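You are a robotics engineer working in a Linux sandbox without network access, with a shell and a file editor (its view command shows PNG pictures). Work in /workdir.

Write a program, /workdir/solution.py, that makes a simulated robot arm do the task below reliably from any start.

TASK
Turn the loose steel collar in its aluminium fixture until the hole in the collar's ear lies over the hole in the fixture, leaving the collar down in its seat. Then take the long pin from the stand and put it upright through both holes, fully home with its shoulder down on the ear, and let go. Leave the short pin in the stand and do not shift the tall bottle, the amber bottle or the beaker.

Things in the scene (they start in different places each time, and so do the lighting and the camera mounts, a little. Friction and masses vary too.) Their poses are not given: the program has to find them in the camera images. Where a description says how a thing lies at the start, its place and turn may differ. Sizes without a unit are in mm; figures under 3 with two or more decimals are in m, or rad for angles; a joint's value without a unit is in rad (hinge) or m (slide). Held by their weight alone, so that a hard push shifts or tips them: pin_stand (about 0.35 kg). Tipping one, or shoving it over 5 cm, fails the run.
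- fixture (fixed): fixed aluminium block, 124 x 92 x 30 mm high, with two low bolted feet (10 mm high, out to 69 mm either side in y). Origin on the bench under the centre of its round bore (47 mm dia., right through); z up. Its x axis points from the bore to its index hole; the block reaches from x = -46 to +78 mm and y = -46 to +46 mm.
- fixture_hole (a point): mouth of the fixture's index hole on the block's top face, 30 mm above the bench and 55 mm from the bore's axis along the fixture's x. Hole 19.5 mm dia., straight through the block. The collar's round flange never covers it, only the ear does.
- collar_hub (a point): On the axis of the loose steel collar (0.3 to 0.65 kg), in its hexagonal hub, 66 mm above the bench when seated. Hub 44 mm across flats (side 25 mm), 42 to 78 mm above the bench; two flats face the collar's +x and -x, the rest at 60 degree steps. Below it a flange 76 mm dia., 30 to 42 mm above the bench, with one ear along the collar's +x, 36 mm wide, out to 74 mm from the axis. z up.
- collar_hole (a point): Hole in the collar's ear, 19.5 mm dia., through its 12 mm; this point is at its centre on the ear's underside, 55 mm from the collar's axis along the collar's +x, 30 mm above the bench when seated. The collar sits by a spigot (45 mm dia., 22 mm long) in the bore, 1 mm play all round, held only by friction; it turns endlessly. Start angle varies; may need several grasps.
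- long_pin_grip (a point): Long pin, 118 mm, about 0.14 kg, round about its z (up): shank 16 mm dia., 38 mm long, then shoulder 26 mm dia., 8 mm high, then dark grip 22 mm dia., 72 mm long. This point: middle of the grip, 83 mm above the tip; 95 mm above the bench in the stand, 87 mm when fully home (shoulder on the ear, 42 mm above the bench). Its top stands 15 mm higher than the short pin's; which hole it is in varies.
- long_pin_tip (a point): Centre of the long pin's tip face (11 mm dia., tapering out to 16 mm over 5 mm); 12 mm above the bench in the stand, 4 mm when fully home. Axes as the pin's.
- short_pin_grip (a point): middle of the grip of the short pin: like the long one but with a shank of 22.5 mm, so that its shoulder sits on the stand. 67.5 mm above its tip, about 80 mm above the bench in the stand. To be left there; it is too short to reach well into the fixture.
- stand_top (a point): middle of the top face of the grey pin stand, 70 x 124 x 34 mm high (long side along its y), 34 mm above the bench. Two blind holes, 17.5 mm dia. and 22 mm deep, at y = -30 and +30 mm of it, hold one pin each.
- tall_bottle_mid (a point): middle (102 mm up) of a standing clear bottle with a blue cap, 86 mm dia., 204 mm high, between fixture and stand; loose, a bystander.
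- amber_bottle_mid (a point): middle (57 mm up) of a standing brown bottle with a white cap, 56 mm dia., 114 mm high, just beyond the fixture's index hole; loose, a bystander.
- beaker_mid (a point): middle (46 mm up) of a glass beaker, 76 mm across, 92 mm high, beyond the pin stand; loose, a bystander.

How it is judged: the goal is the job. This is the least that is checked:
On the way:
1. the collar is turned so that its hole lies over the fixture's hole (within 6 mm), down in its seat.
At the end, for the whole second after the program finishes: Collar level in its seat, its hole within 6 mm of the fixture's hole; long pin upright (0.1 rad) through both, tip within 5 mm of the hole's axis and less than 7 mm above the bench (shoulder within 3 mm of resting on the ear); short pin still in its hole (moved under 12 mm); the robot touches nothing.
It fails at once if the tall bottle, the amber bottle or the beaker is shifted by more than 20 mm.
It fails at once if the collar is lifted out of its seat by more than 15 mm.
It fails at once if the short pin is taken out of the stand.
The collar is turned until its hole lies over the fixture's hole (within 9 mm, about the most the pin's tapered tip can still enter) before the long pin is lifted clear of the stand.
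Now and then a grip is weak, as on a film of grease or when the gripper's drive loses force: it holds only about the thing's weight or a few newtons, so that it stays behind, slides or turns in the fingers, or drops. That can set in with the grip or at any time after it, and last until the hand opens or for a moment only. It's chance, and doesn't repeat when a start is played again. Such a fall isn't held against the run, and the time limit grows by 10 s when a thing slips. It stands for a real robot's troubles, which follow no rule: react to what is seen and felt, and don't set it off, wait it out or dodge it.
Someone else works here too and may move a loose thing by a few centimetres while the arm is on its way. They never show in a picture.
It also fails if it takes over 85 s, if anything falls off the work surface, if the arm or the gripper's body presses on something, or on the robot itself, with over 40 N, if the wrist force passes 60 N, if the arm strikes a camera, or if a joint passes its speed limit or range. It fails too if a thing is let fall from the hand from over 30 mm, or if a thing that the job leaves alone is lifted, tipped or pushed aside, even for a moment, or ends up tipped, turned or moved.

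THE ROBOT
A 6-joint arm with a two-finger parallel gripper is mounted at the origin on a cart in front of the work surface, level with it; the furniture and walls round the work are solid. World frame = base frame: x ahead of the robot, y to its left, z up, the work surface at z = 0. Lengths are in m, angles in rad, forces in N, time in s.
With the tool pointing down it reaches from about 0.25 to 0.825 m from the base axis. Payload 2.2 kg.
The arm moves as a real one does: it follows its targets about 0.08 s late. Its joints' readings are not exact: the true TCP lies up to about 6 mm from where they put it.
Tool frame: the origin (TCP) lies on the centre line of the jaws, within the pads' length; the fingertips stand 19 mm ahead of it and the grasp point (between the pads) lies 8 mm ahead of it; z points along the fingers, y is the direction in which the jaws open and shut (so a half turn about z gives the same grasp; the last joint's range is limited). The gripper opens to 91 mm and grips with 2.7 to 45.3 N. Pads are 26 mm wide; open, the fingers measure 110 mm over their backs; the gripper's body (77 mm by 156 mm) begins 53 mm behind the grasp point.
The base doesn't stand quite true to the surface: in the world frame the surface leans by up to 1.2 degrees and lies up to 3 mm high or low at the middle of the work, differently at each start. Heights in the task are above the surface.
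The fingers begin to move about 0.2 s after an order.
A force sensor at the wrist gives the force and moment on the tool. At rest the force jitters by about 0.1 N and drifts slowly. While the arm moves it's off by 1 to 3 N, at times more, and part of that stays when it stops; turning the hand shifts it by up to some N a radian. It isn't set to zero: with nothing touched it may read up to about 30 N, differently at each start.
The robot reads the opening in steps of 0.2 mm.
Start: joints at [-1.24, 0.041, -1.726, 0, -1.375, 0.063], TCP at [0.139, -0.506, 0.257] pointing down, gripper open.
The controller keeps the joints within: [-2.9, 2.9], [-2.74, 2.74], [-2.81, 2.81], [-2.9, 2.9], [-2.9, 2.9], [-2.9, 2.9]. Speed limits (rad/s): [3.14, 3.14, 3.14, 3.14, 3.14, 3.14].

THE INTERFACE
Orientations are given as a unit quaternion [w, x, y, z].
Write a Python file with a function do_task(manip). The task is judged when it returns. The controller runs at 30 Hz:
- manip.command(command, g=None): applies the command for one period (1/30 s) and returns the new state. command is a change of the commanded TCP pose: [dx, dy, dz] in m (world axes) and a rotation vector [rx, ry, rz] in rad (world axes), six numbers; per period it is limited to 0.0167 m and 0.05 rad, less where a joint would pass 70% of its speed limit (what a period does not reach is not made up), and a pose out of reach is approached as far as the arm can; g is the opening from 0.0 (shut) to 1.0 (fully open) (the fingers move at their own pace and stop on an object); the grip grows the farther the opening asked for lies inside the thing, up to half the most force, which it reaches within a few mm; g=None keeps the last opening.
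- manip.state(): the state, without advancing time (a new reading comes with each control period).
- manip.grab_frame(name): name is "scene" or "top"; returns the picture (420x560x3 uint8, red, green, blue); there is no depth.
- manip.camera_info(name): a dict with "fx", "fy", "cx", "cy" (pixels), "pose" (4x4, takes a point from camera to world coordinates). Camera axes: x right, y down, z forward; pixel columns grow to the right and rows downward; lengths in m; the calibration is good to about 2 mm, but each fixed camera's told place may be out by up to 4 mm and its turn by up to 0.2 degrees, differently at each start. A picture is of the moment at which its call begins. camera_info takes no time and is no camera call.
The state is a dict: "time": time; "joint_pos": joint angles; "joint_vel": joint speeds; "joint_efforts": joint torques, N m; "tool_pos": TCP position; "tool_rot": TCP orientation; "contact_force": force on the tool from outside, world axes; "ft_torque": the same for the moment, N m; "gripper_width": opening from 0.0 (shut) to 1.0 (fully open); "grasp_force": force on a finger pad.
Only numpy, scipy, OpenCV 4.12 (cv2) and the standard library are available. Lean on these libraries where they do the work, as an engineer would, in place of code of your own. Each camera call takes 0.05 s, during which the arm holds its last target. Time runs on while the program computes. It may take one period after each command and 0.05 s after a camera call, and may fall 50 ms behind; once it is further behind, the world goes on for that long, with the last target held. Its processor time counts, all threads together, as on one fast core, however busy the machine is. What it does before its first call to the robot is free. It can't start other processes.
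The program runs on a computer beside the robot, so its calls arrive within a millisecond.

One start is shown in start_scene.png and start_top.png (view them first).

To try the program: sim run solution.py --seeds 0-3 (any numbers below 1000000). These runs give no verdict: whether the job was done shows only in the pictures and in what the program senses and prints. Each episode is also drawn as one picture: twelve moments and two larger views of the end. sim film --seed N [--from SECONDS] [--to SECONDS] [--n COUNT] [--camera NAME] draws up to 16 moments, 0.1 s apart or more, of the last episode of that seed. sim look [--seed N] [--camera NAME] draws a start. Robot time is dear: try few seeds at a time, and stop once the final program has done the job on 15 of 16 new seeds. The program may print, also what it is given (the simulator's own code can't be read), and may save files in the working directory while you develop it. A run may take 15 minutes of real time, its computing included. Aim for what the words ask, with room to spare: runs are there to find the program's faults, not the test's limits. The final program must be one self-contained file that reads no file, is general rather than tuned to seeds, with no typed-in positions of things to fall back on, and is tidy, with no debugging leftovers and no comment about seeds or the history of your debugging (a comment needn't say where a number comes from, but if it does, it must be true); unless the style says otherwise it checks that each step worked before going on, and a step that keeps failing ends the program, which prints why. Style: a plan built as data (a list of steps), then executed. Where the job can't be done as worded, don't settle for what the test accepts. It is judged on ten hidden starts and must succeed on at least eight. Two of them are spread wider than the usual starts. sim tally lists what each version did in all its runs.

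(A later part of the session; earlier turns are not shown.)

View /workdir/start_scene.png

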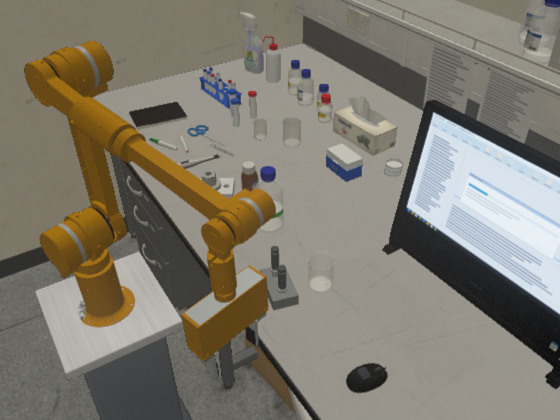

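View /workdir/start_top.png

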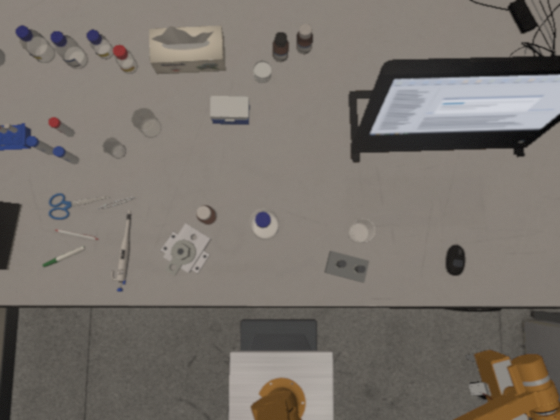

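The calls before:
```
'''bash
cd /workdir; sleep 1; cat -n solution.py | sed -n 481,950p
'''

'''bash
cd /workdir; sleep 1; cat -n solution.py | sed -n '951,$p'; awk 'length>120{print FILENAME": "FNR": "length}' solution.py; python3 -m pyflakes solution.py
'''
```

```text
   481	
   482	    @property
   483	    def pad_force(self):
   484	        return self.state["grasp_force"]
   485	
   486	    @property
   487	    def force(self):
   488	        return self.state["contact_force"] - self.rotation @ self.turning_bias - self.zero
   489	
   490	    def tick(self, pose=None, opening=None, trim=(0, 0, 0)):
   491	        """Commands a pose for one period; trim is a further turn about the wrist, for this period only."""
   492	        pose = self.pose if pose is None else np.array(pose, float)
   493	        hand = hand_rotation(pose)
   494	        rotation = Rotation.from_rotvec(trim).as_matrix() @ hand
   495	        position = pose[:3] + WRIST_BEHIND * (hand - rotation)[:, 2]
   496	        turn = Rotation.from_matrix(rotation @ self.sent[0].T).as_rotvec()
   497	        self.state = self.manip.command(np.r_[position - self.sent[1], turn],
   498	                                        None if opening is None else opening / FULL_OPENING)
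   499	        self.pose, self.sent = pose, (rotation, position)
   500	        if self.carrying and self.opening < 12 * MM:
   501	            self.carrying = False
   502	            raise StepFailed("the pin has left the fingers")
   503	
   504	    def shift(self, step):
   505	        self.tick(self.pose + np.r_[step, 0, 0])
   506	
   507	    def wait(self, seconds):
   508	        for _ in range(round(seconds / PERIOD)):
   509	            self.tick()
   510	
   511	    def tare(self):
   512	        """Zeroes the wrist force, and fits the part of its offset that turns with the hand."""
   513	        if self.free_readings:
   514	            rows = np.vstack([np.c_[np.eye(3), rot] for rot, _ in self.free_readings])
   515	            forces = np.concatenate([force for _, force in self.free_readings])
   516	            self.turning_bias = np.linalg.solve(rows.T @ rows + np.diag([0, 0, 0, 1, 1, 5.0]), rows.T @ forces)[3:]
   517	        readings = []
   518	        for _ in range(4):
   519	            self.tick()
   520	            readings.append(self.force)
   521	        self.zero = self.zero + np.mean(readings, 0)
   522	
   523	    def timed(self, path, speed, turn_rate):
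   524	        """The poses, one a period, along path(0..1) with a smooth start and stop."""
   525	        poses = np.array([path(u) for u in np.linspace(0, 1, 21)])
   526	        rates = np.diff(poses, axis=0) * 20
   527	        swing = np.diff([bearing(pose) for pose in poses]) * 20
   528	        length, angle = np.linalg.norm(rates[:, :3], axis=1).max(), np.linalg.norm(rates[:, 3:], axis=1).max()
   529	        joint = max(np.abs(swing).max(), np.abs(swing - rates[:, 3]).max())
   530	        acceleration = 1.0 if self.carrying else 2.0
   531	        seconds = max(1.5 * length / speed, 1.5 * angle / turn_rate, 1.5 * joint / 1.7,
   532	                      np.sqrt(6 * length / acceleration), np.sqrt(6 * angle / 6.0))
   533	        u = np.linspace(0, 1, int(seconds / PERIOD) + 2)[1:]
   534	        return [path(t) for t in u * u * (3 - 2 * u)]
   535	
   536	    def follow(self, path, speed=0.45, turn_rate=1.35, limit=15.0):
   537	        """Moves through free space; backs off and fails on meeting anything."""
   538	        trail, limit = [self.pose], limit + np.linalg.norm(self.force)
   539	        for pose in self.timed(path, speed, turn_rate):
   540	            self.tick(pose)
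   541	            trail.append(pose)
   542	            if np.linalg.norm(self.force) > limit:
   543	                for earlier in trail[:-12:-1]:
   544	                    self.tick(earlier)
   545	                raise StepFailed("the hand met something on its way")
   546	            if not self.carrying:
   547	                self.free_readings.append((self.rotation, np.array(self.state["contact_force"])))
   548	
   549	    def move(self, goal, **limits):
   550	        start, goal = self.pose, np.asarray(goal, float)
   551	        self.follow(lambda u: start + u * (goal - start), **limits)
   552	
   553	    def move_to_height(self, z, **limits):
   554	        self.move(np.r_[self.pose[:2], z, self.pose[3:]], **limits)
   555	
   556	    def draw_up(self, distance, until=lambda: False):
   557	        """Lifts slowly and straight. The big joints stick at first, so the wrist is made to wait for them."""
   558	        start, axis = self.pose, self.rotation[:, 2]
   559	        limit = np.linalg.norm(self.force) + 8.0
   560	        for pose in self.timed(lambda u: start + [0, 0, u * distance, 0, 0], 0.035, 1.0):
   561	            self.tick(pose, trim=1.5 * np.cross(self.rotation[:, 2], axis))
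   562	            require(np.linalg.norm(self.force) < limit, "the pin is stuck")
   563	            if until():
   564	                return
   565	
   566	    def swing(self, goal):
   567	        """Moves on an arc round the base."""
   568	        a, b = (np.r_[np.hypot(*pose[:2]), bearing(pose), pose[2:]] for pose in (self.pose, goal))
   569	
   570	        def path(u):
   571	            radius, angle, *rest = a + u * (b - a)
   572	            return np.r_[radius * heading(angle)[:2], rest]
   573	        self.follow(path)
   574	
   575	    def centre_on(self, place):
   576	        """Takes up what friction in the joints has left between the TCP and a place below or above it."""
   577	        self.move(self.pose + np.r_[place[:2] - self.position[:2], 0, 0, 0])
   578	
   579	    def settle(self):
   580	        """Waits for the arm to arrive; whatever the controller did not reach is dropped from the pose."""
   581	        self.wait(0.27)
   582	        if np.linalg.norm(self.position - self.pose[:3]) > 5 * MM:
   583	            self.pose = np.r_[self.position, self.pose[3:]]
   584	            self.sent = self.sent[0], self.position
   585	        self.tare()
   586	
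   587	    def set_jaws(self, opening, each_period=None):
   588	        """Orders an opening and waits until the fingers have stopped."""
   589	        self.tick(opening=opening)
   590	        recent = []
   591	        while len(recent) < 10 or (np.ptp(recent[-4:]) > 0.3 * MM and len(recent) < 60):
   592	            (each_period or self.tick)()
   593	            recent.append(self.opening)
   594	
   595	    def give_way(self, band=2.0):
   596	        """One period's worth of yielding to the force on the hand."""
   597	        return np.clip(beyond(self.force, band) * COMPLIANCE, -0.015, 0.015) * PERIOD
   598	
   599	    def press_down(self, lowest, speed=0.02, force=5.0):
   600	        """Descends, yielding sideways, until something holds the hand up; returns whether something did."""
   601	        held = 0
   602	        for _ in range(int((self.pose[2] - lowest) / speed / PERIOD) + 60):
   603	            if self.position[2] < lowest:
   604	                return False
   605	            push, step = self.force[2], self.give_way(1.5)
   606	            touching = push > 2.0 or held
   607	            step[2] = -PERIOD * (np.clip((force - push) * COMPLIANCE, -0.02, speed) if touching else speed)
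   608	            self.shift(step)
   609	            held = held + 1 if push > 0.6 * force else max(held - 2, 0)
   610	            if held > 8:
   611	                break
   612	        return True
   613	
   614	    def ease_off(self):
   615	        for _ in range(20):
   616	            if self.force[2] > 1.0:
   617	                self.shift(0.012 * PERIOD * UP)
   618	
   619	    def bodies(self, shift=0.0):
   620	        """Hand rotation and position, then wrist rotation and position."""
   621	        joints = self.state["joint_pos"]
   622	        forearm = rot_z(joints[0]) @ rot_y(joints[1] - joints[2] - np.pi / 2)
   623	        position = self.position + shift
   624	        return (self.rotation, position), (forearm, position + WRIST_BEHIND * self.rotation[:, 2])
   625	
   626	    def outline(self, camera, shape):
   627	        """Generous mask of the pixels the arm covers."""
   628	        hand, wrist = self.bodies()
   629	        parts = HAND_BOX + HAND_EXTRAS + HAND_RAILS + fingers(self.opening)
   630	        load = [(SLID_PIN, *held_pin(self.held, *hand)[1:])] if self.carrying else []
   631	        return camera.outline([(parts, *hand), (FOREARM, *wrist), *load], shape, 6)
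   632	
   633	
   634	# ---------------------------------------------------------------- room for the hand
   635	
   636	TRAVEL_HEIGHT = 0.26        # TCP height at which the fingertips pass over the tall bottle
   637	HOVER_HEIGHT = 0.19         # TCP height at which the hand's body passes over it
   638	CARRY_HEIGHT = 0.135        # of the pin's tip: above everything but the tall bottle
   639	
   640	
   641	def box_points(x0, x1, y0, y1, z0, z1, pitch=11):
   642	    axes = [np.linspace(a, b, int((b - a) / pitch) + 2) for a, b in ((x0, x1), (y0, y1), (z0, z1))]
   643	    points = np.stack(np.meshgrid(*axes), -1).reshape(-1, 3)
   644	    on_edge = (points == [x0, y0, z0]) | (points == [x1, y1, z1])
   645	    return points[on_edge.sum(1) >= 2] * MM
   646	
   647	
   648	def hand_points(opening):
   649	    """Points on the edges of the fingers, the body and the bracket on its side, in the hand frame."""
   650	    half = opening / MM / 2
   651	    return np.r_[box_points(-13, 13, half, half + 10, -19, 45), box_points(-13, 13, -half - 10, -half, -19, 45),
   652	                 box_points(-28, 28, -78, 78, 45, 150, 15), box_points(-60, -22, -18, 18, 42, 85, 20),
   653	                 box_points(-22, 22, -22, 22, 150, 260, 25)]
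   654	
   655	
   656	WRIST_POINTS = box_points(-35, 35, -25, 110, -35, 35, 25)
   657	
   658	
   659	def post(place, radius, height):
   660	    return place, 0.0, np.zeros(2), radius * MM, height * MM
   661	
   662	
   663	def block(place, yaw, half_sizes, height):
   664	    return place, yaw, np.array(half_sizes) * MM, 0.0, height * MM
   665	
   666	
   667	def clearance(points, obstacles):
   668	    """Least distance from points (..., n, 3) to obstacles, which are posts and blocks on the bench."""
   669	    least = np.full(points.shape[:-2], np.inf)
   670	    for place, yaw, half_sizes, radius, height in obstacles:
   671	        local = (points - place) @ rot_z(yaw)
   672	        outside = np.maximum(np.abs(local[..., :2]) - half_sizes, 0)
   673	        aside, above = np.hypot(outside[..., 0], outside[..., 1]) - radius, local[..., 2] - height
   674	        distance = np.hypot(np.maximum(aside, 0), np.maximum(above, 0)) + np.minimum(np.maximum(aside, above), 0)
   675	        least = np.minimum(least, distance.min(-1))
   676	    return least
   677	
   678	
   679	def pose_clearance(poses, points, obstacles):
   680	    return clearance(np.array([points @ hand_rotation(pose).T + pose[:3] for pose in poses]), obstacles)
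   681	
   682	
   683	def yaws_in_range(position, step=0.1):
   684	    return bearing(position) + np.arange(-LAST_JOINT_RANGE, LAST_JOINT_RANGE, step)
   685	
   686	
   687	def wrist_of(pose):
   688	    """The wrist's rotation and position in a pose, or None if the pose is near a limit or a singularity."""
   689	    hand = hand_rotation(pose)
   690	    wrist = pose[:3] + WRIST_BEHIND * hand[:, 2]
   691	    out, up = np.hypot(*wrist[:2]), wrist[2] - SHOULDER_HEIGHT
   692	    span = np.hypot(out, up)
   693	    if out < 0.28 or span > 0.88:
   694	        return None
   695	    dip = np.arccos((LOWER_ARM ** 2 + span ** 2 - UPPER_ARM ** 2) / (2 * LOWER_ARM * span)) - np.arctan2(up, out)
   696	    forearm = rot_z(bearing(wrist)) @ rot_y(dip)
   697	    along, left, above = -hand[:, 2] @ forearm
   698	    roll, bend = np.arctan2(left, -above), np.arccos(along)
   699	    rolled = forearm @ Rotation.from_rotvec([roll, 0, 0]).as_matrix()
   700	    plain = pose[3] - bearing(wrist)
   701	    last = plain + wrap(bearing((rolled @ rot_y(bend - np.pi / 2)).T @ hand[:, 0]) - plain)
   702	    usable = abs(roll) < 1.6 and 0.45 < bend < 2.3 and max(abs(last), abs(plain)) <= LAST_JOINT_RANGE
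   703	    return (rolled, wrist) if usable else None
   704	
   705	
   706	def room_at(pose, points, obstacles):
   707	    """Clearance of the hand and the wrist in a pose that is come to from above; negative if it cannot be taken."""
   708	    wrist = wrist_of(pose)
   709	    if wrist is None or wrist_of(np.r_[pose[:2], TRAVEL_HEIGHT, pose[3:]]) is None:
   710	        return -1.0
   711	    hand = points @ hand_rotation(pose).T + pose[:3]
   712	    over_bench = hand[points[:, 2] > 40 * MM, 2].min()
   713	    return min(float(clearance(np.r_[hand, WRIST_POINTS @ wrist[0].T + wrist[1]], obstacles)), over_bench)
   714	
   715	
   716	def roomiest(poses, points, obstacles, yaw_now):
   717	    """(pose, room): the most room, and among poses with ample room the least turning."""
   718	    room = np.array([room_at(pose, points, obstacles) for pose in poses])
   719	    best = np.argmax(np.minimum(room, 30 * MM) - 1.5 * MM * np.abs(np.array(poses)[:, 3] - yaw_now))
   720	    return poses[best], room[best]
   721	
   722	
   723	def plan_turn(hub, collar_yaw, turn, obstacles):
   724	    """A grasp on two flats of the hub and as much of the turn as can be made with it: (pose, angle)."""
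   725	    yaws = yaws_in_range(hub, 0.04)
   726	    starts = collar_yaw + np.pi / 6 + np.arange(-18, 19) * np.pi / 3
   727	    starts = starts[(starts > yaws[0]) & (starts < yaws[-1])]
   728	    options = []
   729	    for height in (66 * MM, 72 * MM):
   730	        position = hub + (height + GRASP_AHEAD) * UP
   731	        room = pose_clearance([np.r_[position, yaw, 0] for yaw in yaws], hand_points(FULL_OPENING), obstacles)
   732	        for start in starts:
   733	            angles = np.linspace(0, turn, 60)
   734	            along = np.minimum.accumulate(np.interp(start + angles, yaws, room, left=-1, right=-1))
   735	            for margin in (20 * MM, 14 * MM, 9 * MM, 4 * MM):
   736	                if along[0] >= margin:
   737	                    angle = angles[along >= margin][-1]
   738	                    rest = abs(turn - angle)
   739	                    grasps = 1 + np.ceil(rest / max(abs(angle), 1e-3) - 1e-6)
   740	                    cost = grasps + 18 * MM / margin + 30 * (height - 66 * MM) + 0.05 * abs(start - bearing(hub))
   741	                    options.append((cost, np.r_[position, start, 0], angle))
   742	    require(options, "there is no room for the hand round the hub")
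   743	    return min(options, key=lambda option: option[0])[1:]
   744	
   745	
   746	def plan_carry(start, goal, points, obstacles):
   747	    """A curve from pose to pose that keeps the fingers and the pin away from the obstacles."""
   748	    def curve(bulge):
   749	        return lambda u: start + u * (goal - start) + 4 * u * (1 - u) * np.r_[bulge, 0, 0]
   750	
   751	    def cost(bulge):
   752	        poses = np.array([curve(bulge)(u) for u in np.linspace(0, 1, 30)])
   753	        room = pose_clearance(poses, points, obstacles)
   754	        radii = np.hypot(poses[:, 0], poses[:, 1])
   755	        outside = np.maximum(min(0.42, radii[0], radii[-1]) - radii, 0) + np.maximum(radii - 0.76, 0)
   756	        return (np.linalg.norm(bulge) + 3 * outside.max() + 2 * np.maximum(50 * MM - room, 0).mean()
   757	                + 30 * max(20 * MM - room.min(), 0))
   758	
   759	    along = heading(bearing(goal - start))
   760	    across = np.cross(UP, along)
   761	    bulges = [a * across + b * along for a in np.arange(-0.2, 0.21, 0.025) for b in (-0.06, 0, 0.06)]
   762	    return curve(min(bulges, key=cost))
   763	
   764	
   765	# ---------------------------------------------------------------- what the robot knows
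   766	
   767	FINGERS_SHORT = 1.8 * MM    # by touch, the fingers work this much nearer the base than the hand's box is seen
   768	
   769	
   770	class Bench:
   771	    """Where things are. Poses are kept as the top camera sees them; to_arm() brings them to the arm's terms."""
   772	
   773	    def __init__(self, manip, arm):
   774	        self.manip, self.arm = manip, arm
   775	        self.top = Camera("top", manip.camera_info("top"), 0.8)
   776	        self.side = Camera("scene", manip.camera_info("scene"), 0.55)
   777	        self.views = {}             # camera: last picture of the unobstructed bench
   778	        self.stale = {}             # camera: mask of where that picture does not show the bench as it is
   779	        self.fixture = self.stand = self.tall = self.amber = self.beaker = self.long_hole = None
   780	        self.furniture = []
   781	        self.pin = None             # the long pin's rotation and the position of its tip
   782	        self.before_pin = {}        # camera: last view before the long pin was taken
   783	        self.side_shift = {}        # thing: how far off the side camera sees it, or None if hidden
   784	        self.hand_shift = {}        # camera: how far off it sees the hand
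   785	
   786	    def grab(self, camera):
   787	        return self.manip.grab_frame(camera.name)
   788	
   789	    def grab_both(self):
   790	        return {camera: self.grab(camera) for camera in (self.top, self.side)}
   791	
   792	    def photograph(self):
   793	        self.views = self.grab_both()
   794	        self.stale = {camera: self.arm.outline(camera, image.shape) for camera, image in self.views.items()}
   795	
   796	    def pin_taken(self):
   797	        self.before_pin = self.before_pin or self.views
   798	        for camera, image in self.views.items():
   799	            self.stale[camera] |= camera.outline([(LONG_PIN, *self.pin)], image.shape, 4)
   800	
   801	    def bottles(self):
   802	        return [upright(TALL_BOTTLE, self.tall), upright(AMBER_BOTTLE, self.amber)]
   803	
   804	    def side_hidden(self, bodies):
   805	        """Mask of what may hide the bodies from the side camera."""
   806	        def distance(body):
   807	            return np.linalg.norm((body[2] - self.side.pos)[:2])
   808	        in_front = [body for body in self.bottles() if distance(body) < distance(bodies[0])]
   809	        return self.side.outline(in_front, self.views[self.side].shape, 4) | self.stale[self.side]
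   810	
   811	    def side_patch(self, bodies):
   812	        return Patch(self.side, self.views[self.side], bodies, 6, self.side_hidden(bodies))
   813	
   814	    def see_fixture(self):
   815	        image = self.views[self.top]
   816	        x = find_fixture(self.top, image) if self.fixture is None else self.fixture
   817	        patch = Patch(self.top, image, [upright(FIXTURE + COLLAR_SWEEP, on_bench(x), x[2])], 3)
   818	        starts = [np.r_[x[:3], x[2] + angle, 0, 0] for angle in np.arange(36) * np.pi / 18]
   819	        start = min(starts, key=lambda x: patch.cost(fixture_model(x)))
   820	        self.fixture, _ = patch.fit(fixture_model, start, [1.5 * MM, 1.5 * MM, 0.025, 0.03, 1.5 * MM, 1.5 * MM], 8)
   821	
   822	    def see_fixture_from_side(self):
   823	        bodies = fixture_model(self.fixture)
   824	        patch = self.side_patch(bodies)
   825	        self.side_shift["fixture"] = search_shift(patch, bodies)[0] if patch.visible > 0.3 else None
   826	
   827	    def see_bottles(self):
   828	        image, bore = self.views[self.top], on_bench(self.fixture)
   829	        self.amber = find_amber_bottle(self.top, image, bore + 0.13 * heading(self.fixture[2]))
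   830	        self.tall = find_tall_bottle(self.top, image, bore)
   831	
   832	    def see_stand(self):
   833	        """Finds the stand with both pins in it, and which is the long one if the side camera can tell."""
   834	        image = self.views[self.top]
   835	        others = fixture_model(self.fixture) + self.bottles()
   836	        taken = self.top.outline(others, image.shape, 2)
   837	        x = find_stand(self.top, image, taken)
   838	        if self.stand is not None:
   839	            x[2] = self.stand[2] + wrap(x[2] - self.stand[2], np.pi)
   840	        models = [stand_model(x, hole, self.side) for hole in (0, 1)]
   841	        patch = self.side_patch(models[0] + models[1])
   842	        fits = [search_shift(patch, model) for model in models] if patch.visible > 0.15 else None
   843	        if fits and self.long_hole is None:
   844	            costs = [cost for _, cost in fits]
   845	            if max(costs) > 1.25 * min(costs) + 60:
   846	                self.long_hole = int(np.argmin(costs))
   847	        hole = self.long_hole or 0
   848	        patch = Patch(self.top, image, stand_model(x, hole, self.top), hidden=taken)
   849	        steps = [1.5 * MM, 1.5 * MM, 0.03] + [1.5 * MM] * 4
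   850	        x, cost = patch.fit(lambda x: stand_model(x, hole, self.top), x, steps)
   851	        if self.before_pin:
   852	            require(cost < patch.cost(stand_model(x, hole, self.top, long_there=False)), "the long pin is not to be seen")
   853	        self.stand = x
   854	        self.side_shift["stand"] = fits[hole][0] if fits and self.long_hole is not None else None
   855	        taken = self.top.outline(others + stand_model(x, hole, self.top), image.shape, 8)
   856	        self.beaker = find_beaker(self.top, image, on_bench(x), taken)
   857	        self.furniture = find_furniture(self.top, image, taken)
   858	        self.choose_pin(self.long_hole)
   859	
   860	    def choose_pin(self, hole):
   861	        self.long_hole = hole
   862	        self.pin = None if hole is None else (np.eye(3), stand_holes(self.stand)[hole])
   863	        self.side_shift["pin"] = self.side_shift["stand"]
   864	
   865	    def new_pin_patch(self, camera, bodies, margin):
   866	        """A patch for a pin that was not there in the views from before it was taken."""
   867	        hidden = self.side_hidden(bodies) if camera is self.side else self.stale[camera]
   868	        return Patch(camera, self.views[camera], bodies, margin, hidden, self.before_pin[camera])
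   869	
   870	    def see_pin_in_fixture(self):
   871	        """How far above home the long pin stands in the ear's hole, or None if it is not there."""
   872	        def pin(lift, shift=0.0):
   873	            return [upright(PIN_HEAD, self.holes()[1] + (EAR_TOP - SHANK + lift) * UP + shift)]
   874	        core = self.top.outline([upright([Prism(disc(4), 80, 118, "")], pin(0)[0][2])], self.views[self.top].shape)
   875	        shade = self.views[self.top][core].mean() / self.before_pin[self.top][core].mean()
   876	        patch = self.new_pin_patch(self.top, pin(0) + pin(30 * MM), 8)
   877	        shift, cost = fit_shift(patch, pin(0))
   878	        if shade > 0.8 or cost > 0.6 * patch.cost([]) or np.linalg.norm(shift) > 10 * MM:
   879	            return None
   880	        lift, side = 0.0, self.side_shift["fixture"]
   881	        patch = self.new_pin_patch(self.side, pin(0) + pin(40 * MM), 5)
   882	        if side is not None and patch.visible > 0.6:
   883	            lift = min(np.arange(-4, 42, 2) * MM, key=lambda lift: patch.cost(pin(lift, side)))
   884	        self.pin, self.side_shift["pin"] = pin(lift)[0][1:], side
   885	        return lift
   886	
   887	    def lying_pin(self, place, rest):
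   888	        """place: the grip's x and y as if on the bench, and the heading from tip to top.
   889	        rest: the slope, and how much higher the grip lies along the top camera's line of sight."""
   890	        rot = rot_z(place[2]) @ rot_y(np.pi / 2 - rest[0])
   891	        grip = self.top.at_height(self.top.project(np.r_[place[:2], LYING_AXIS]), LYING_AXIS + rest[1])
   892	        return [(LONG_PIN, rot, grip - PIN_GRIP * rot[:, 2])]
   893	
   894	    def see_fallen_pin(self):
   895	        """Looks for a dark grip where there was none before; returns whether the pin is found lying there."""
   896	        image = self.views[self.top]
   897	        darker = image.mean(2) < 0.8 * self.before_pin[self.top].mean(2)
   898	        darker &= work_area(self.top, image.shape) & ~self.stale[self.top]
   899	        count, labels, stats, _ = cv2.connectedComponentsWithStats(darker.astype(np.uint8))
   900	        fits = []
   901	        for label in [i for i in range(1, count) if 60 < stats[i, cv2.CC_STAT_AREA] < 500]:
   902	            spots = np.array([self.top.at_height(pixel, LYING_AXIS) for pixel in np.argwhere(labels == label)[:, ::-1]])
   903	            axis = np.linalg.eigh(np.cov(spots.T))[1][:, 2]
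   904	            ways = [self.fit_lying_pin(np.r_[spots.mean(0)[:2], bearing(sign * axis)]) for sign in (1, -1)]
   905	            fits.append(max(ways, key=lambda way: way[1]))
   906	        misfit, _, body, side = min(fits, key=lambda fit: fit[0], default=(1.0, None, None, None))
   907	        if misfit < 0.6:
   908	            self.pin, self.side_shift["pin"] = body[1:], side
   909	        return misfit < 0.6
   910	
   911	    def fit_lying_pin(self, place):
   912	        """(misfit, how much the pictures have changed where the shank would be, the pin, its side shift)."""
   913	        flat = np.array([-0.03, 0.0])
   914	        rests = [flat + [slope, rise * MM] for slope in np.arange(-7, 8) * 0.1 for rise in range(0, 70, 7)
   915	                 if rise + 5 > max(80 * slope, -38 * slope)]
   916	        known = [self.side_shift[thing] for thing in ("fixture", "stand") if self.side_shift[thing] is not None]
   917	        rest, side = flat, np.mean(known or [np.zeros(3)], 0)
   918	
   919	        def from_side(rest):
   920	            return moved(self.lying_pin(place, rest), side)
   921	        patch = self.new_pin_patch(self.side, [from_side(rest)[0] for rest in rests], 4)
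   922	        seen = self.new_pin_patch(self.side, from_side(flat), 2).visible > 0.6
   923	        if seen:
   924	            rest, _ = patch.fit(from_side, min(rests, key=lambda rest: patch.cost(from_side(rest))), [0.03, 2 * MM])
   925	            if rest[1] < 10 * MM and abs(rest[0] - flat[0]) < 0.12:
   926	                rest = flat
   927	        patch = self.new_pin_patch(self.top, self.lying_pin(place, rest), 6)
   928	        place, cost = patch.fit(lambda place: self.lying_pin(place, rest), place, [1.5 * MM, 1.5 * MM, 0.03])
   929	        misfit, pin = cost / patch.cost([]), self.lying_pin(place, rest)
   930	        if seen:
   931	            side = side + search_shift(self.new_pin_patch(self.side, from_side(rest), 6), from_side(rest))[0]
   932	        shank = [([Prism(disc(6), 4, 30, "")], *pin[0][1:])]
   933	        patches = [self.new_pin_patch(self.top, shank, 0), self.new_pin_patch(self.side, moved(shank, side), 0)]
   934	        change = sum(np.median(np.abs(p.pixels - p.backdrop).max(1)) for p in patches if len(p.pixels))
   935	        return misfit, change, pin[0], side if seen else None
   936	
   937	    def see_hand(self, camera, image):
   938	        """How far off a camera sees the hand from where the arm's joints put it."""
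   939	        shift = self.hand_shift.get(camera)
   940	        for _ in range(2):
   941	            hand, wrist = self.arm.bodies(0.0 if shift is None else shift)
   942	            hidden = camera.outline([(HAND_EXTRAS, *hand), (WRIST, *wrist)], image.shape, 1) | self.stale[camera]
   943	            patch = Patch(camera, image, [(HAND_BOX, *hand)], 4, hidden, self.views[camera])
   944	            step, cost = (search_shift if shift is None else fit_shift)(patch, [(HAND_BOX, *hand)])
   945	            shift = step if shift is None else shift + step
   946	        require(np.linalg.norm(shift) < 25 * MM, "the hand is not where the cameras expect it")
   947	        self.hand_shift[camera] = shift
   948	
   949	    def to_arm(self, point, thing):
   950	        """What to add to a point of a thing, as seen from the top, to get it in the arm's terms.
```

```text
   951	
   952	        Crosses the two cameras' lines of sight, each corrected by how that camera sees the hand nearby."""
   953	        sights = [(self.top, np.zeros(3), 0.5 * MM), (self.side, self.side_shift.get(thing), 1.2 * MM)]
   954	        normal, total = np.outer(UP, UP) / (6 * MM) ** 2, np.zeros(3)
   955	        for camera, shift, spread in sights:
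   956	            if shift is not None:
   957	                ray = (point - camera.pos) / np.linalg.norm(point - camera.pos)
   958	                across = (np.eye(3) - np.outer(ray, ray)) / spread ** 2
   959	                normal, total = normal + across, total + across @ (shift - self.hand_shift[camera])
   960	        return np.linalg.solve(normal, total) + FINGERS_SHORT * heading(bearing(point))
   961	
   962	    def unchanged(self, bodies, pictures):
   963	        """Whether the bodies still look as in the last unobstructed views, as far as the arm lets them be seen."""
   964	        for camera, image in pictures.items():
   965	            region = camera.outline(bodies, image.shape, 2) & ~self.arm.outline(camera, image.shape)
   966	            region &= ~self.stale[camera]
   967	            differs = np.abs(image[region].astype(int) - self.views[camera][region]).max(1) > 22
   968	            if differs.sum() > 25 + 0.04 * len(differs):
   969	                return False
   970	        return True
   971	
   972	    def obstacles(self, offset, hub=True):
   973	        bore, yaw = on_bench(self.fixture), self.fixture[2]
   974	        things = [post(self.tall, 43, 175), post(self.tall, 27, 204), post(self.amber, 28, 114),
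   975	                  post(self.beaker, 42, 92), block(on_bench(self.stand), self.stand[2], (35, 62), 34)]
   976	        things += [post(on_bench(tip), 13, 115) for i, tip in enumerate(stand_holes(self.stand)) if i != self.long_hole]
   977	        if hub:
   978	            things += [*[block(bore, self.fixture[3] + k * np.pi / 3, (23, 13.5), 78) for k in range(3)],
   979	                       post(bore, 38, 42), block(bore + 16 * MM * heading(yaw), yaw, (62, 46), 30),
   980	                       block(bore, yaw, (33, 69), 12), block(self.holes()[1], self.fixture[3], (19, 18), 42)]
   981	        return [(place + offset, *rest) for place, *rest in things]
   982	
   983	    def leaning_obstacles(self, offset):
   984	        """A leaning hand reaches well out to the side, so the furniture counts as well."""
   985	        return self.obstacles(offset) + [block(*thing, 500) for thing in self.furniture]
   986	
   987	    def holes(self):
   988	        """The fixture's hole and the ear's hole, at the height of the bench."""
   989	        x = self.fixture
   990	        return (on_bench(x) + HOLE_REACH * heading(x[2]), on_bench(x[:2] + x[4:6]) + HOLE_REACH * heading(x[3]))
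   991	
   992	    def turn_needed(self):
   993	        x = self.fixture
   994	        return wrap(bearing(self.holes()[0] - on_bench(x[:2] + x[4:6])) - x[3])
   995	
   996	
   997	# ---------------------------------------------------------------- the job
   998	
   999	LOOKOUT = np.array([0.21, 0.22, 0.27, 0.8, 0.0])    # the arm is out of both cameras' way here
  1000	PIN_OPENING = 50 * MM
  1001	FIRM_GRIP = 10.0            # N on a pad
  1002	TIME_LIMIT = 85.0
  1003	TRIES = 4
  1004	HOLE_SEARCH = [np.zeros(3)] + [4 * MM * heading(a) for a in np.radians([0, 180, 60, 240, 120, 300])]
  1005	
  1006	
  1007	def pose_for_tip(held, tip, yaw):
  1008	    """The pose that holds the pin upright with its tip at a point."""
  1009	    pose = np.array([0, 0, 0, yaw, -held[2]])
  1010	    pose[:3] = tip - held_pin(held, hand_rotation(pose), np.zeros(3))[2]
  1011	    return pose
  1012	
  1013	
  1014	class Job:
  1015	    """The steps. Each checks its own outcome and raises StepFailed if it is not as it should be."""
  1016	
  1017	    def __init__(self, manip):
  1018	        self.arm = Arm(manip)
  1019	        self.bench = Bench(manip, self.arm)
  1020	        self.offsets = {}           # thing: from the top camera's terms to the arm's, near that thing
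  1021	        self.yaw_error = 0.0        # by how much the collar ends up short of where the hand turns it
  1022	        self.surveyed = False       # whether the last survey still holds
  1023	        self.as_grasped = None      # how the pin sat in the hand when it was taken
  1024	        self.pin_home = False
  1025	        self.missed_hole = False
  1026	        self.felt_home = False
  1027	
  1028	    # ---- shared moves
  1029	
  1030	    def rise(self, height):
  1031	        """Goes straight up, gently at first, and sets the hand upright."""
  1032	        arm = self.arm
  1033	        if arm.pose[2] < HOVER_HEIGHT - 20 * MM:
  1034	            arm.move_to_height(min(arm.pose[2] + 40 * MM, height), speed=0.1)
  1035	        if arm.pose[2] < height - 10 * MM:
  1036	            arm.move_to_height(height, speed=0.35)
  1037	        arm.move(np.r_[arm.pose[:4], 0.0])
  1038	
  1039	    def travel(self, goal):
  1040	        arm = self.arm
  1041	        height = TRAVEL_HEIGHT + (PIN_LENGTH - TIPS_AHEAD if arm.carrying else 0)
  1042	        self.rise(height)
  1043	        arm.swing(np.r_[goal[:2], max(goal[2], height), goal[3:]])
  1044	        if not arm.carrying:
  1045	            arm.move(goal)
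  1046	        arm.settle()
  1047	
  1048	    def hover_over(self, point, thing):
  1049	        """Goes above a point of a thing and finds there how the cameras and the arm disagree."""
  1050	        self.surveyed = False
  1051	        self.travel(np.r_[point[:2], HOVER_HEIGHT, bearing(point), 0])
  1052	        for camera, image in self.bench.grab_both().items():
  1053	            self.bench.see_hand(camera, image)
  1054	        self.offsets[thing] = self.bench.to_arm(point, thing)
  1055	        return self.offsets[thing]
  1056	
  1057	    def confirm_in_place(self, things):
  1058	        """Checks that the things, each a list of bodies, and the bottles are still where they were seen."""
  1059	        pictures = self.bench.grab_both()
  1060	        for bodies in things + [[bottle] for bottle in self.bench.bottles()]:
  1061	            require(self.bench.unchanged(bodies, pictures), "something has been moved")
  1062	
  1063	    def line_up(self, pose, height):
  1064	        """Takes a pose's yaw, pitch and place on high, then comes down to a height."""
  1065	        arm = self.arm
  1066	        if abs(pose[4]) > 0.1:
  1067	            arm.move(np.r_[pose[:2], TRAVEL_HEIGHT, pose[3], 0.0])
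  1068	        arm.move(np.r_[pose[:2], arm.pose[2], pose[3:]], turn_rate=0.7 if abs(pose[4]) > 0.1 else 1.35)
  1069	        arm.move_to_height(min(arm.pose[2], height), speed=0.2, limit=10.0)
  1070	        arm.settle()
  1071	
  1072	    def descend_round(self, pose, things, overlap):
  1073	        """Lowers the open hand to a grasp, looking again before and after the fingers pass the thing's top.
  1074	
  1075	        A leaning hand has to go right down to the bench, and does the last of the way by feel."""
  1076	        arm = self.arm
  1077	        self.confirm_in_place(things)
  1078	        self.line_up(pose, pose[2] + overlap + 15 * MM)
  1079	        self.confirm_in_place(things)
  1080	        by_feel = 10 * MM if pose[4] else 0.0
  1081	        arm.move(arm.pose + np.r_[pose[:3] + by_feel * UP - arm.position, 0, 0], speed=0.08, limit=7.0)
  1082	        arm.settle()
  1083	        if by_feel and arm.press_down(pose[2] - 2 * MM, force=3.5):
  1084	            arm.ease_off()
  1085	        self.confirm_in_place(things)
  1086	
  1087	    def let_go(self):
  1088	        arm = self.arm
  1089	        arm.carrying = False
  1090	        opening = min(arm.opening + 17 * MM, FULL_OPENING)
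  1091	        arm.set_jaws(opening)
  1092	        require(arm.opening > opening - 3 * MM, "the fingers do not open")
  1093	
  1094	    # ---- looking
  1095	
  1096	    def survey(self):
  1097	        arm, bench = self.arm, self.bench
  1098	        self.surveyed = False
  1099	        if not arm.carrying and arm.pad_force > 0:
  1100	            self.let_go()
  1101	        self.travel(LOOKOUT)
  1102	        bench.photograph()
  1103	        if bench.before_pin and not arm.carrying:
  1104	            lift = bench.see_pin_in_fixture()
  1105	            self.pin_home = lift is not None and lift < 7 * MM
  1106	            if lift is not None:
  1107	                self.surveyed = True
  1108	                return
  1109	        bench.see_fixture()
  1110	        bench.see_bottles()
  1111	        bench.see_fixture_from_side()
  1112	        if not arm.carrying and not (bench.before_pin and bench.see_fallen_pin()):
  1113	            bench.see_stand()
  1114	        self.surveyed = True
  1115	
  1116	    # ---- the collar
  1117	
  1118	    def collar_needs_turning(self):
  1119	        return not self.arm.carrying and not self.pin_home and abs(self.bench.turn_needed()) * HOLE_REACH > 2.5 * MM
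  1120	
  1121	    def turn_collar(self):
  1122	        arm, bench = self.arm, self.bench
  1123	        bore = on_bench(bench.fixture)
  1124	        arm.tick(opening=FULL_OPENING)
  1125	        offset = self.hover_over(bore + 0.05 * UP, "fixture")
  1126	        collar_yaw, turn = bench.fixture[3], bench.turn_needed()
  1127	        for grasp in range(5):
  1128	            pose, angle = plan_turn(bore + offset, collar_yaw + self.yaw_error, turn, bench.obstacles(offset, hub=False))
  1129	            self.descend_round(pose, [] if grasp else [fixture_model(bench.fixture)], 25 * MM)
  1130	            self.twist_hub(angle)
  1131	            self.let_go()
  1132	            collar_yaw, turn = collar_yaw + angle, turn - angle
  1133	            if abs(turn) < 1e-3:
  1134	                return
  1135	            arm.tick(opening=FULL_OPENING)
  1136	            arm.move_to_height(HOVER_HEIGHT, speed=0.25)
  1137	        raise StepFailed("the hand has too little room to turn the collar")
  1138	
  1139	    def twist_hub(self, angle):
  1140	        arm = self.arm
  1141	        arm.set_jaws(54 * MM)
  1142	        arm.set_jaws(34 * MM, lambda: arm.shift(arm.give_way()))
  1143	        width, start = arm.opening, arm.pose
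  1144	        require(abs(width - 44 * MM) < 3 * MM, "the fingers are not on the hub's flats")
  1145	        leeway = np.array([8, 8, 2.5]) * MM
  1146	        turning = arm.timed(lambda u: start + [0, 0, 0, u * angle, 0], 0.1, 1.1)
  1147	        for yaw in [pose[3] for pose in turning] + [start[3] + angle] * 8:
  1148	            position = np.clip(arm.pose[:3] + arm.give_way(3.0), start[:3] - leeway, start[:3] + leeway)
  1149	            arm.tick(np.r_[position, yaw, 0])
  1150	            require(np.linalg.norm(arm.force) < 30, "the collar is jammed")
  1151	            require(arm.opening < width + 2.5 * MM, "the hub has slipped in the fingers")
  1152	
  1153	    def check_collar(self):
  1154	        self.survey()
  1155	        if self.collar_needs_turning():
  1156	            self.yaw_error += self.bench.turn_needed() if abs(self.bench.turn_needed()) < 0.07 else 0.0
  1157	            raise StepFailed("the holes are not in line yet")
  1158	
  1159	    # ---- the pin
  1160	
  1161	    def feel_pins(self):
  1162	        """Touches the top of each pin with the shut fingers; the long one stands 15 mm higher."""
  1163	        arm, bench = self.arm, self.bench
  1164	        arm.tick(opening=0.0)
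  1165	        offset = self.hover_over(on_bench(bench.stand) + 0.1 * UP, "stand")
  1166	        heights = []
  1167	        for tip in stand_holes(bench.stand):
  1168	            top = tip + offset + (PIN_LENGTH + TIPS_AHEAD) * UP
  1169	            self.line_up(np.r_[top, arm.pose[3], 0], top[2] + 14 * MM)
  1170	            self.confirm_in_place([stand_model(bench.stand, 0, bench.side)])
  1171	            require(arm.press_down(top[2] - 30 * MM, force=3.5), "a pin's top is not to be felt")
  1172	            heights.append(arm.position[2])
  1173	            arm.move_to_height(HOVER_HEIGHT, speed=0.2)
  1174	        require(abs(abs(heights[0] - heights[1]) - 15.5 * MM) < 6 * MM, "the pins' heights are not as they should be")
  1175	        bench.choose_pin(int(np.argmax(heights)))
  1176	
  1177	    def home_pose(self, held):
  1178	        """(pose, room) of the hand with the pin home."""
  1179	        offset = self.offsets["fixture"]
  1180	        tip = np.mean(self.bench.holes(), 0) + offset + (EAR_TOP - SHANK) * UP
  1181	        obstacles = self.bench.leaning_obstacles(offset) if abs(held[2]) > 0.2 else self.bench.obstacles(offset)
  1182	        return roomiest([pose_for_tip(held, tip, yaw) for yaw in yaws_in_range(tip)],
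  1183	                        hand_points(38 * MM), obstacles, self.side_on(tip))
  1184	
  1185	    def side_on(self, point):
  1186	        """The yaw at which the side camera looks along the line of the jaws."""
  1187	        return bearing(point - self.bench.side.pos) - np.pi / 2
  1188	
  1189	    def plan_grasp(self, grip, axis, offset):
  1190	        """(pose, held). A lying pin is taken with the hand leaning over its top, so that it can be set upright."""
  1191	        points = hand_points(PIN_OPENING)
  1192	        if axis[2] > 0.9:
  1193	            poses = [np.r_[grip + GRASP_AHEAD * UP, yaw, 0] for yaw in yaws_in_range(grip)]
  1194	            pose, room = roomiest(poses, points, self.bench.obstacles(offset), self.arm.pose[3])
  1195	            require(room > 2 * MM, "there is no room for the hand round the pin")
  1196	            return pose, np.array([0, -GRASP_AHEAD, 0])
  1197	        options = []
  1198	        for along, lean, way in product((8 * MM, -8 * MM, -20 * MM), np.radians([45, 35, 55, 25, 15]), (1, -1)):
  1199	            if along < 0 and any(room > 8 * MM for _, room, _, _ in options):
  1200	                break
  1201	            yaw = bearing(grip) + wrap(bearing(way * axis) - bearing(grip))
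  1202	            pose = np.r_[grip + along * axis, yaw, way * lean]
  1203	            hand = hand_rotation(pose)
  1204	            pose[:3] += GRASP_AHEAD * hand[:, 2]
  1205	            lowest = (points @ hand.T)[:, 2].min() + pose[2]
  1206	            pose[2] += max(0.0, min(grip[2] - LYING_AXIS + 3 * MM - lowest, 9 * MM))
  1207	            place, direction = (grip - pose[:3]) @ hand, axis @ hand
  1208	            held = np.array([place[0], place[2], np.arctan2(direction[0], direction[2])])
  1209	            room = room_at(pose, points, self.bench.leaning_obstacles(offset))
  1210	            if room > 2 * MM:
  1211	                room = min(room, self.home_pose(held)[1])
  1212	                options.append((min(room, 15 * MM) - 5 * MM * abs(lean - np.pi / 4), room, pose, held))
  1213	        _, room, pose, held = max(options, key=lambda option: option[0], default=(0, 0, None, None))
  1214	        require(room > 2 * MM, "the fallen pin lies where the hand cannot take it and set it upright")
  1215	        return pose, held
  1216	
  1217	    def grasp_pin(self):
  1218	        arm, bench = self.arm, self.bench
  1219	        rotation, tip = bench.pin
  1220	        grip = tip + PIN_GRIP * rotation[:, 2]
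  1221	        arm.tick(opening=PIN_OPENING)
  1222	        offset = self.hover_over(grip, "pin")
  1223	        self.offsets.setdefault("fixture", offset)
  1224	        pose, held = self.plan_grasp(grip + offset, rotation[:, 2], offset)
  1225	        things = [[(LONG_PIN, rotation, tip)], [upright(STAND, on_bench(bench.stand), bench.stand[2])],
  1226	                  fixture_model(bench.fixture)]
  1227	        self.descend_round(pose, things, 25 * MM if pose[4] else 50 * MM)
  1228	        bench.pin_taken()
  1229	        arm.held = self.as_grasped = held
  1230	        self.close_on_pin()
  1231	
  1232	    def close_on_pin(self):
  1233	        arm = self.arm
  1234	        arm.set_jaws(0.0, lambda: arm.shift(arm.give_way(1.0)))
  1235	        require(abs(arm.opening - 22 * MM) < 2.5 * MM, "the fingers are not on the pin's grip")
  1236	        arm.carrying = True
  1237	
  1238	    def see_pin_in_hand(self):
  1239	        """Measures with the side camera how the pin sits in the fingers; returns whether it could."""
  1240	        arm, bench = self.arm, self.bench
  1241	        image = bench.grab(bench.side)
  1242	        bench.see_hand(bench.side, image)
  1243	        hand, _ = arm.bodies(bench.hand_shift[bench.side])
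  1244	        axis = np.array([np.sin(self.as_grasped[2]), np.cos(self.as_grasped[2]), 0])
  1245	        starts = [self.as_grasped + slide * MM * axis + [0, 0, pitch]
  1246	                  for slide in range(-40, 16, 5) for pitch in np.arange(-3, 4) * 0.12]
  1247	        if abs(self.as_grasped[2]) > 0.5:
  1248	            starts += [self.as_grasped * [1, 1, share] for share in np.arange(0, 0.8, 0.1)]
  1249	        parts = fingers(arm.opening) + HAND_BOX + HAND_EXTRAS + HAND_RAILS
  1250	        hidden = bench.side.outline([(parts, *hand)], image.shape, 1) | bench.stale[bench.side]
  1251	
  1252	        def model(held):
  1253	            return [held_pin(held, *hand)]
  1254	        patch = Patch(bench.side, image, [model(held)[0] for held in starts], 4, hidden, bench.views[bench.side])
  1255	        start = min(starts, key=lambda held: patch.cost(model(held)) + 600 * np.linalg.norm((held - arm.held)[:2]))
  1256	        held, cost = patch.fit(model, start, [1.2 * MM, 1.5 * MM, 0.025], 8)
  1257	        pitch = self.as_grasped[2]
  1258	        if abs(held[2] - pitch) < 0.1:      # too little of the pin shows to trust so small a turn
  1259	            place, cost = patch.fit(lambda place: model(np.r_[place, pitch]), held[:2], [1.2 * MM, 1.5 * MM])
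  1260	            held = np.r_[place, pitch]
  1261	        if cost < 0.65 * patch.cost([]):
  1262	            arm.held = held
  1263	        return arm.held is held
  1264	
  1265	    def carry_height(self):
  1266	        return CARRY_HEIGHT + PIN_GRIP - self.arm.held[1]
  1267	
  1268	    def lift_pin(self):
  1269	        arm = self.arm
  1270	        grasp = arm.pose
  1271	        for _ in range(TRIES):
  1272	            arm.draw_up(24 * MM, until=lambda: arm.pad_force < FIRM_GRIP)
  1273	            if arm.pad_force >= FIRM_GRIP:
  1274	                break
  1275	            print(f"{arm.state['time']:.1f} s, the grip is weak: setting the pin back to take it again")
  1276	            arm.press_down(grasp[2] + 1 * MM, force=3.5)
  1277	            self.let_go()
  1278	            arm.move(grasp, speed=0.05, limit=7.0)
  1279	            self.close_on_pin()
  1280	        else:
  1281	            self.let_go()
  1282	            raise StepFailed("the grip stays weak")
  1283	        arm.move_to_height(max(self.carry_height(), TRAVEL_HEIGHT if arm.pose[4] else 0), speed=0.2)
  1284	        arm.move(np.r_[arm.pose[:4], 0.0], turn_rate=0.7)
  1285	        arm.settle()
  1286	        self.see_pin_in_hand()
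  1287	
  1288	    def carry_pin(self):
  1289	        arm, bench = self.arm, self.bench
  1290	        self.rise(self.carry_height())
  1291	        offset = self.offsets["fixture"]
  1292	        above = np.mean(bench.holes(), 0) + offset + self.carry_height() * UP
  1293	        _, axes, tip = held_pin(arm.held, np.eye(3), np.zeros(3))
  1294	        points = np.r_[box_points(-13, 13, -21, 21, -19, 45, 40), box_points(-11, 11, -11, 11, 0, 80, 40) @ axes.T + tip]
  1295	        arm.follow(plan_carry(arm.pose, np.r_[above, self.side_on(above), 0], points, bench.obstacles(offset)), speed=0.35)
  1296	        arm.settle()
  1297	        self.surveyed = False
  1298	        self.confirm_in_place([])
  1299	        require(self.see_pin_in_hand() or self.as_grasped[2] == 0, "the pin is not in the fingers as it should be")
  1300	
  1301	    def insert_pin(self):
  1302	        """Lowers the pin to its full depth; after a miss it also tries round about.
  1303	
  1304	        The shoulder is felt on the ear unless the grip is so weak that the fingers slide on down the pin."""
  1305	        arm = self.arm
  1306	        home, room = self.home_pose(arm.held)
  1307	        require(room > 2 * MM, "there is no room for the hand over the hole")
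  1308	        clear = home[2] + SHANK + 8 * MM
  1309	        self.line_up(home, clear)
  1310	        for aside in HOLE_SEARCH if self.missed_hole else HOLE_SEARCH[:1]:
  1311	            arm.centre_on(home[:3] + aside)
  1312	            stopped = arm.press_down(home[2] - 8 * MM)
  1313	            if arm.position[2] < home[2] + 6 * MM:
  1314	                self.felt_home = stopped
  1315	                return
  1316	            arm.draw_up(clear - arm.pose[2])
  1317	            arm.settle()
  1318	        self.missed_hole = True
  1319	        raise StepFailed("the pin has not gone home")
  1320	
  1321	    def check_pin(self):
  1322	        if self.felt_home and self.arm.state["time"] > TIME_LIMIT - 8:
  1323	            print("No time for a last look; the pin was felt to go home.")
  1324	            self.rise(HOVER_HEIGHT)
  1325	            return
  1326	        self.survey()
  1327	        require(self.pin_home, "the pin is not seen home in the fixture")
  1328	
  1329	
  1330	# ---------------------------------------------------------------- the plan
  1331	
  1332	# needed: whether the step still has to be done. again: the step to go back to if it fails
  1333	# with the pin in the hand; any other failure leads back to the survey.
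  1334	Step = namedtuple("Step", "name action needed again", defaults=["survey the bench"])
  1335	
  1336	PLAN = [
  1337	    Step("survey the bench", Job.survey, lambda job: not job.surveyed),
  1338	    Step("turn the collar", Job.turn_collar, Job.collar_needs_turning),
  1339	    Step("check the collar", Job.check_collar, lambda job: not job.surveyed),
  1340	    Step("feel which pin is long", Job.feel_pins, lambda job: job.bench.long_hole is None),
  1341	    Step("grasp the long pin", Job.grasp_pin, lambda job: not job.arm.carrying and not job.pin_home),
  1342	    Step("lift the pin", Job.lift_pin, lambda job: job.arm.carrying and not job.surveyed),
  1343	    Step("carry the pin", Job.carry_pin, lambda job: job.arm.carrying),
  1344	    Step("insert the pin", Job.insert_pin, lambda job: job.arm.carrying, again="carry the pin"),
  1345	    Step("let go", Job.let_go, lambda job: job.arm.carrying),
  1346	    Step("check the pin", Job.check_pin, lambda job: not job.pin_home),
  1347	]
  1348	
  1349	
  1350	def do_task(manip):
  1351	    job, names, failures, index = Job(manip), [step.name for step in PLAN], Counter(), 0
  1352	    while index < len(PLAN):
  1353	        step = PLAN[index]
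  1354	        try:
  1355	            if step.needed(job):
  1356	                step.action(job)
  1357	            index += 1
  1358	        except StepFailed as why:
  1359	            failures[step.name] += 1
  1360	            print(f"{job.arm.state['time']:.1f} s, {step.name}: {why}")
  1361	            if failures[step.name] >= TRIES:
  1362	                print(f"Giving up: '{step.name}' has failed {TRIES} times.")
  1363	                return
  1364	            index = names.index(step.again) if job.arm.carrying else 0
  1365	    print("Done: the long pin is home through both holes.")
solution.py: 852: 122
solution.py: 1128: 121
solution.py: 1294: 121
solution.py: 1295: 123
```

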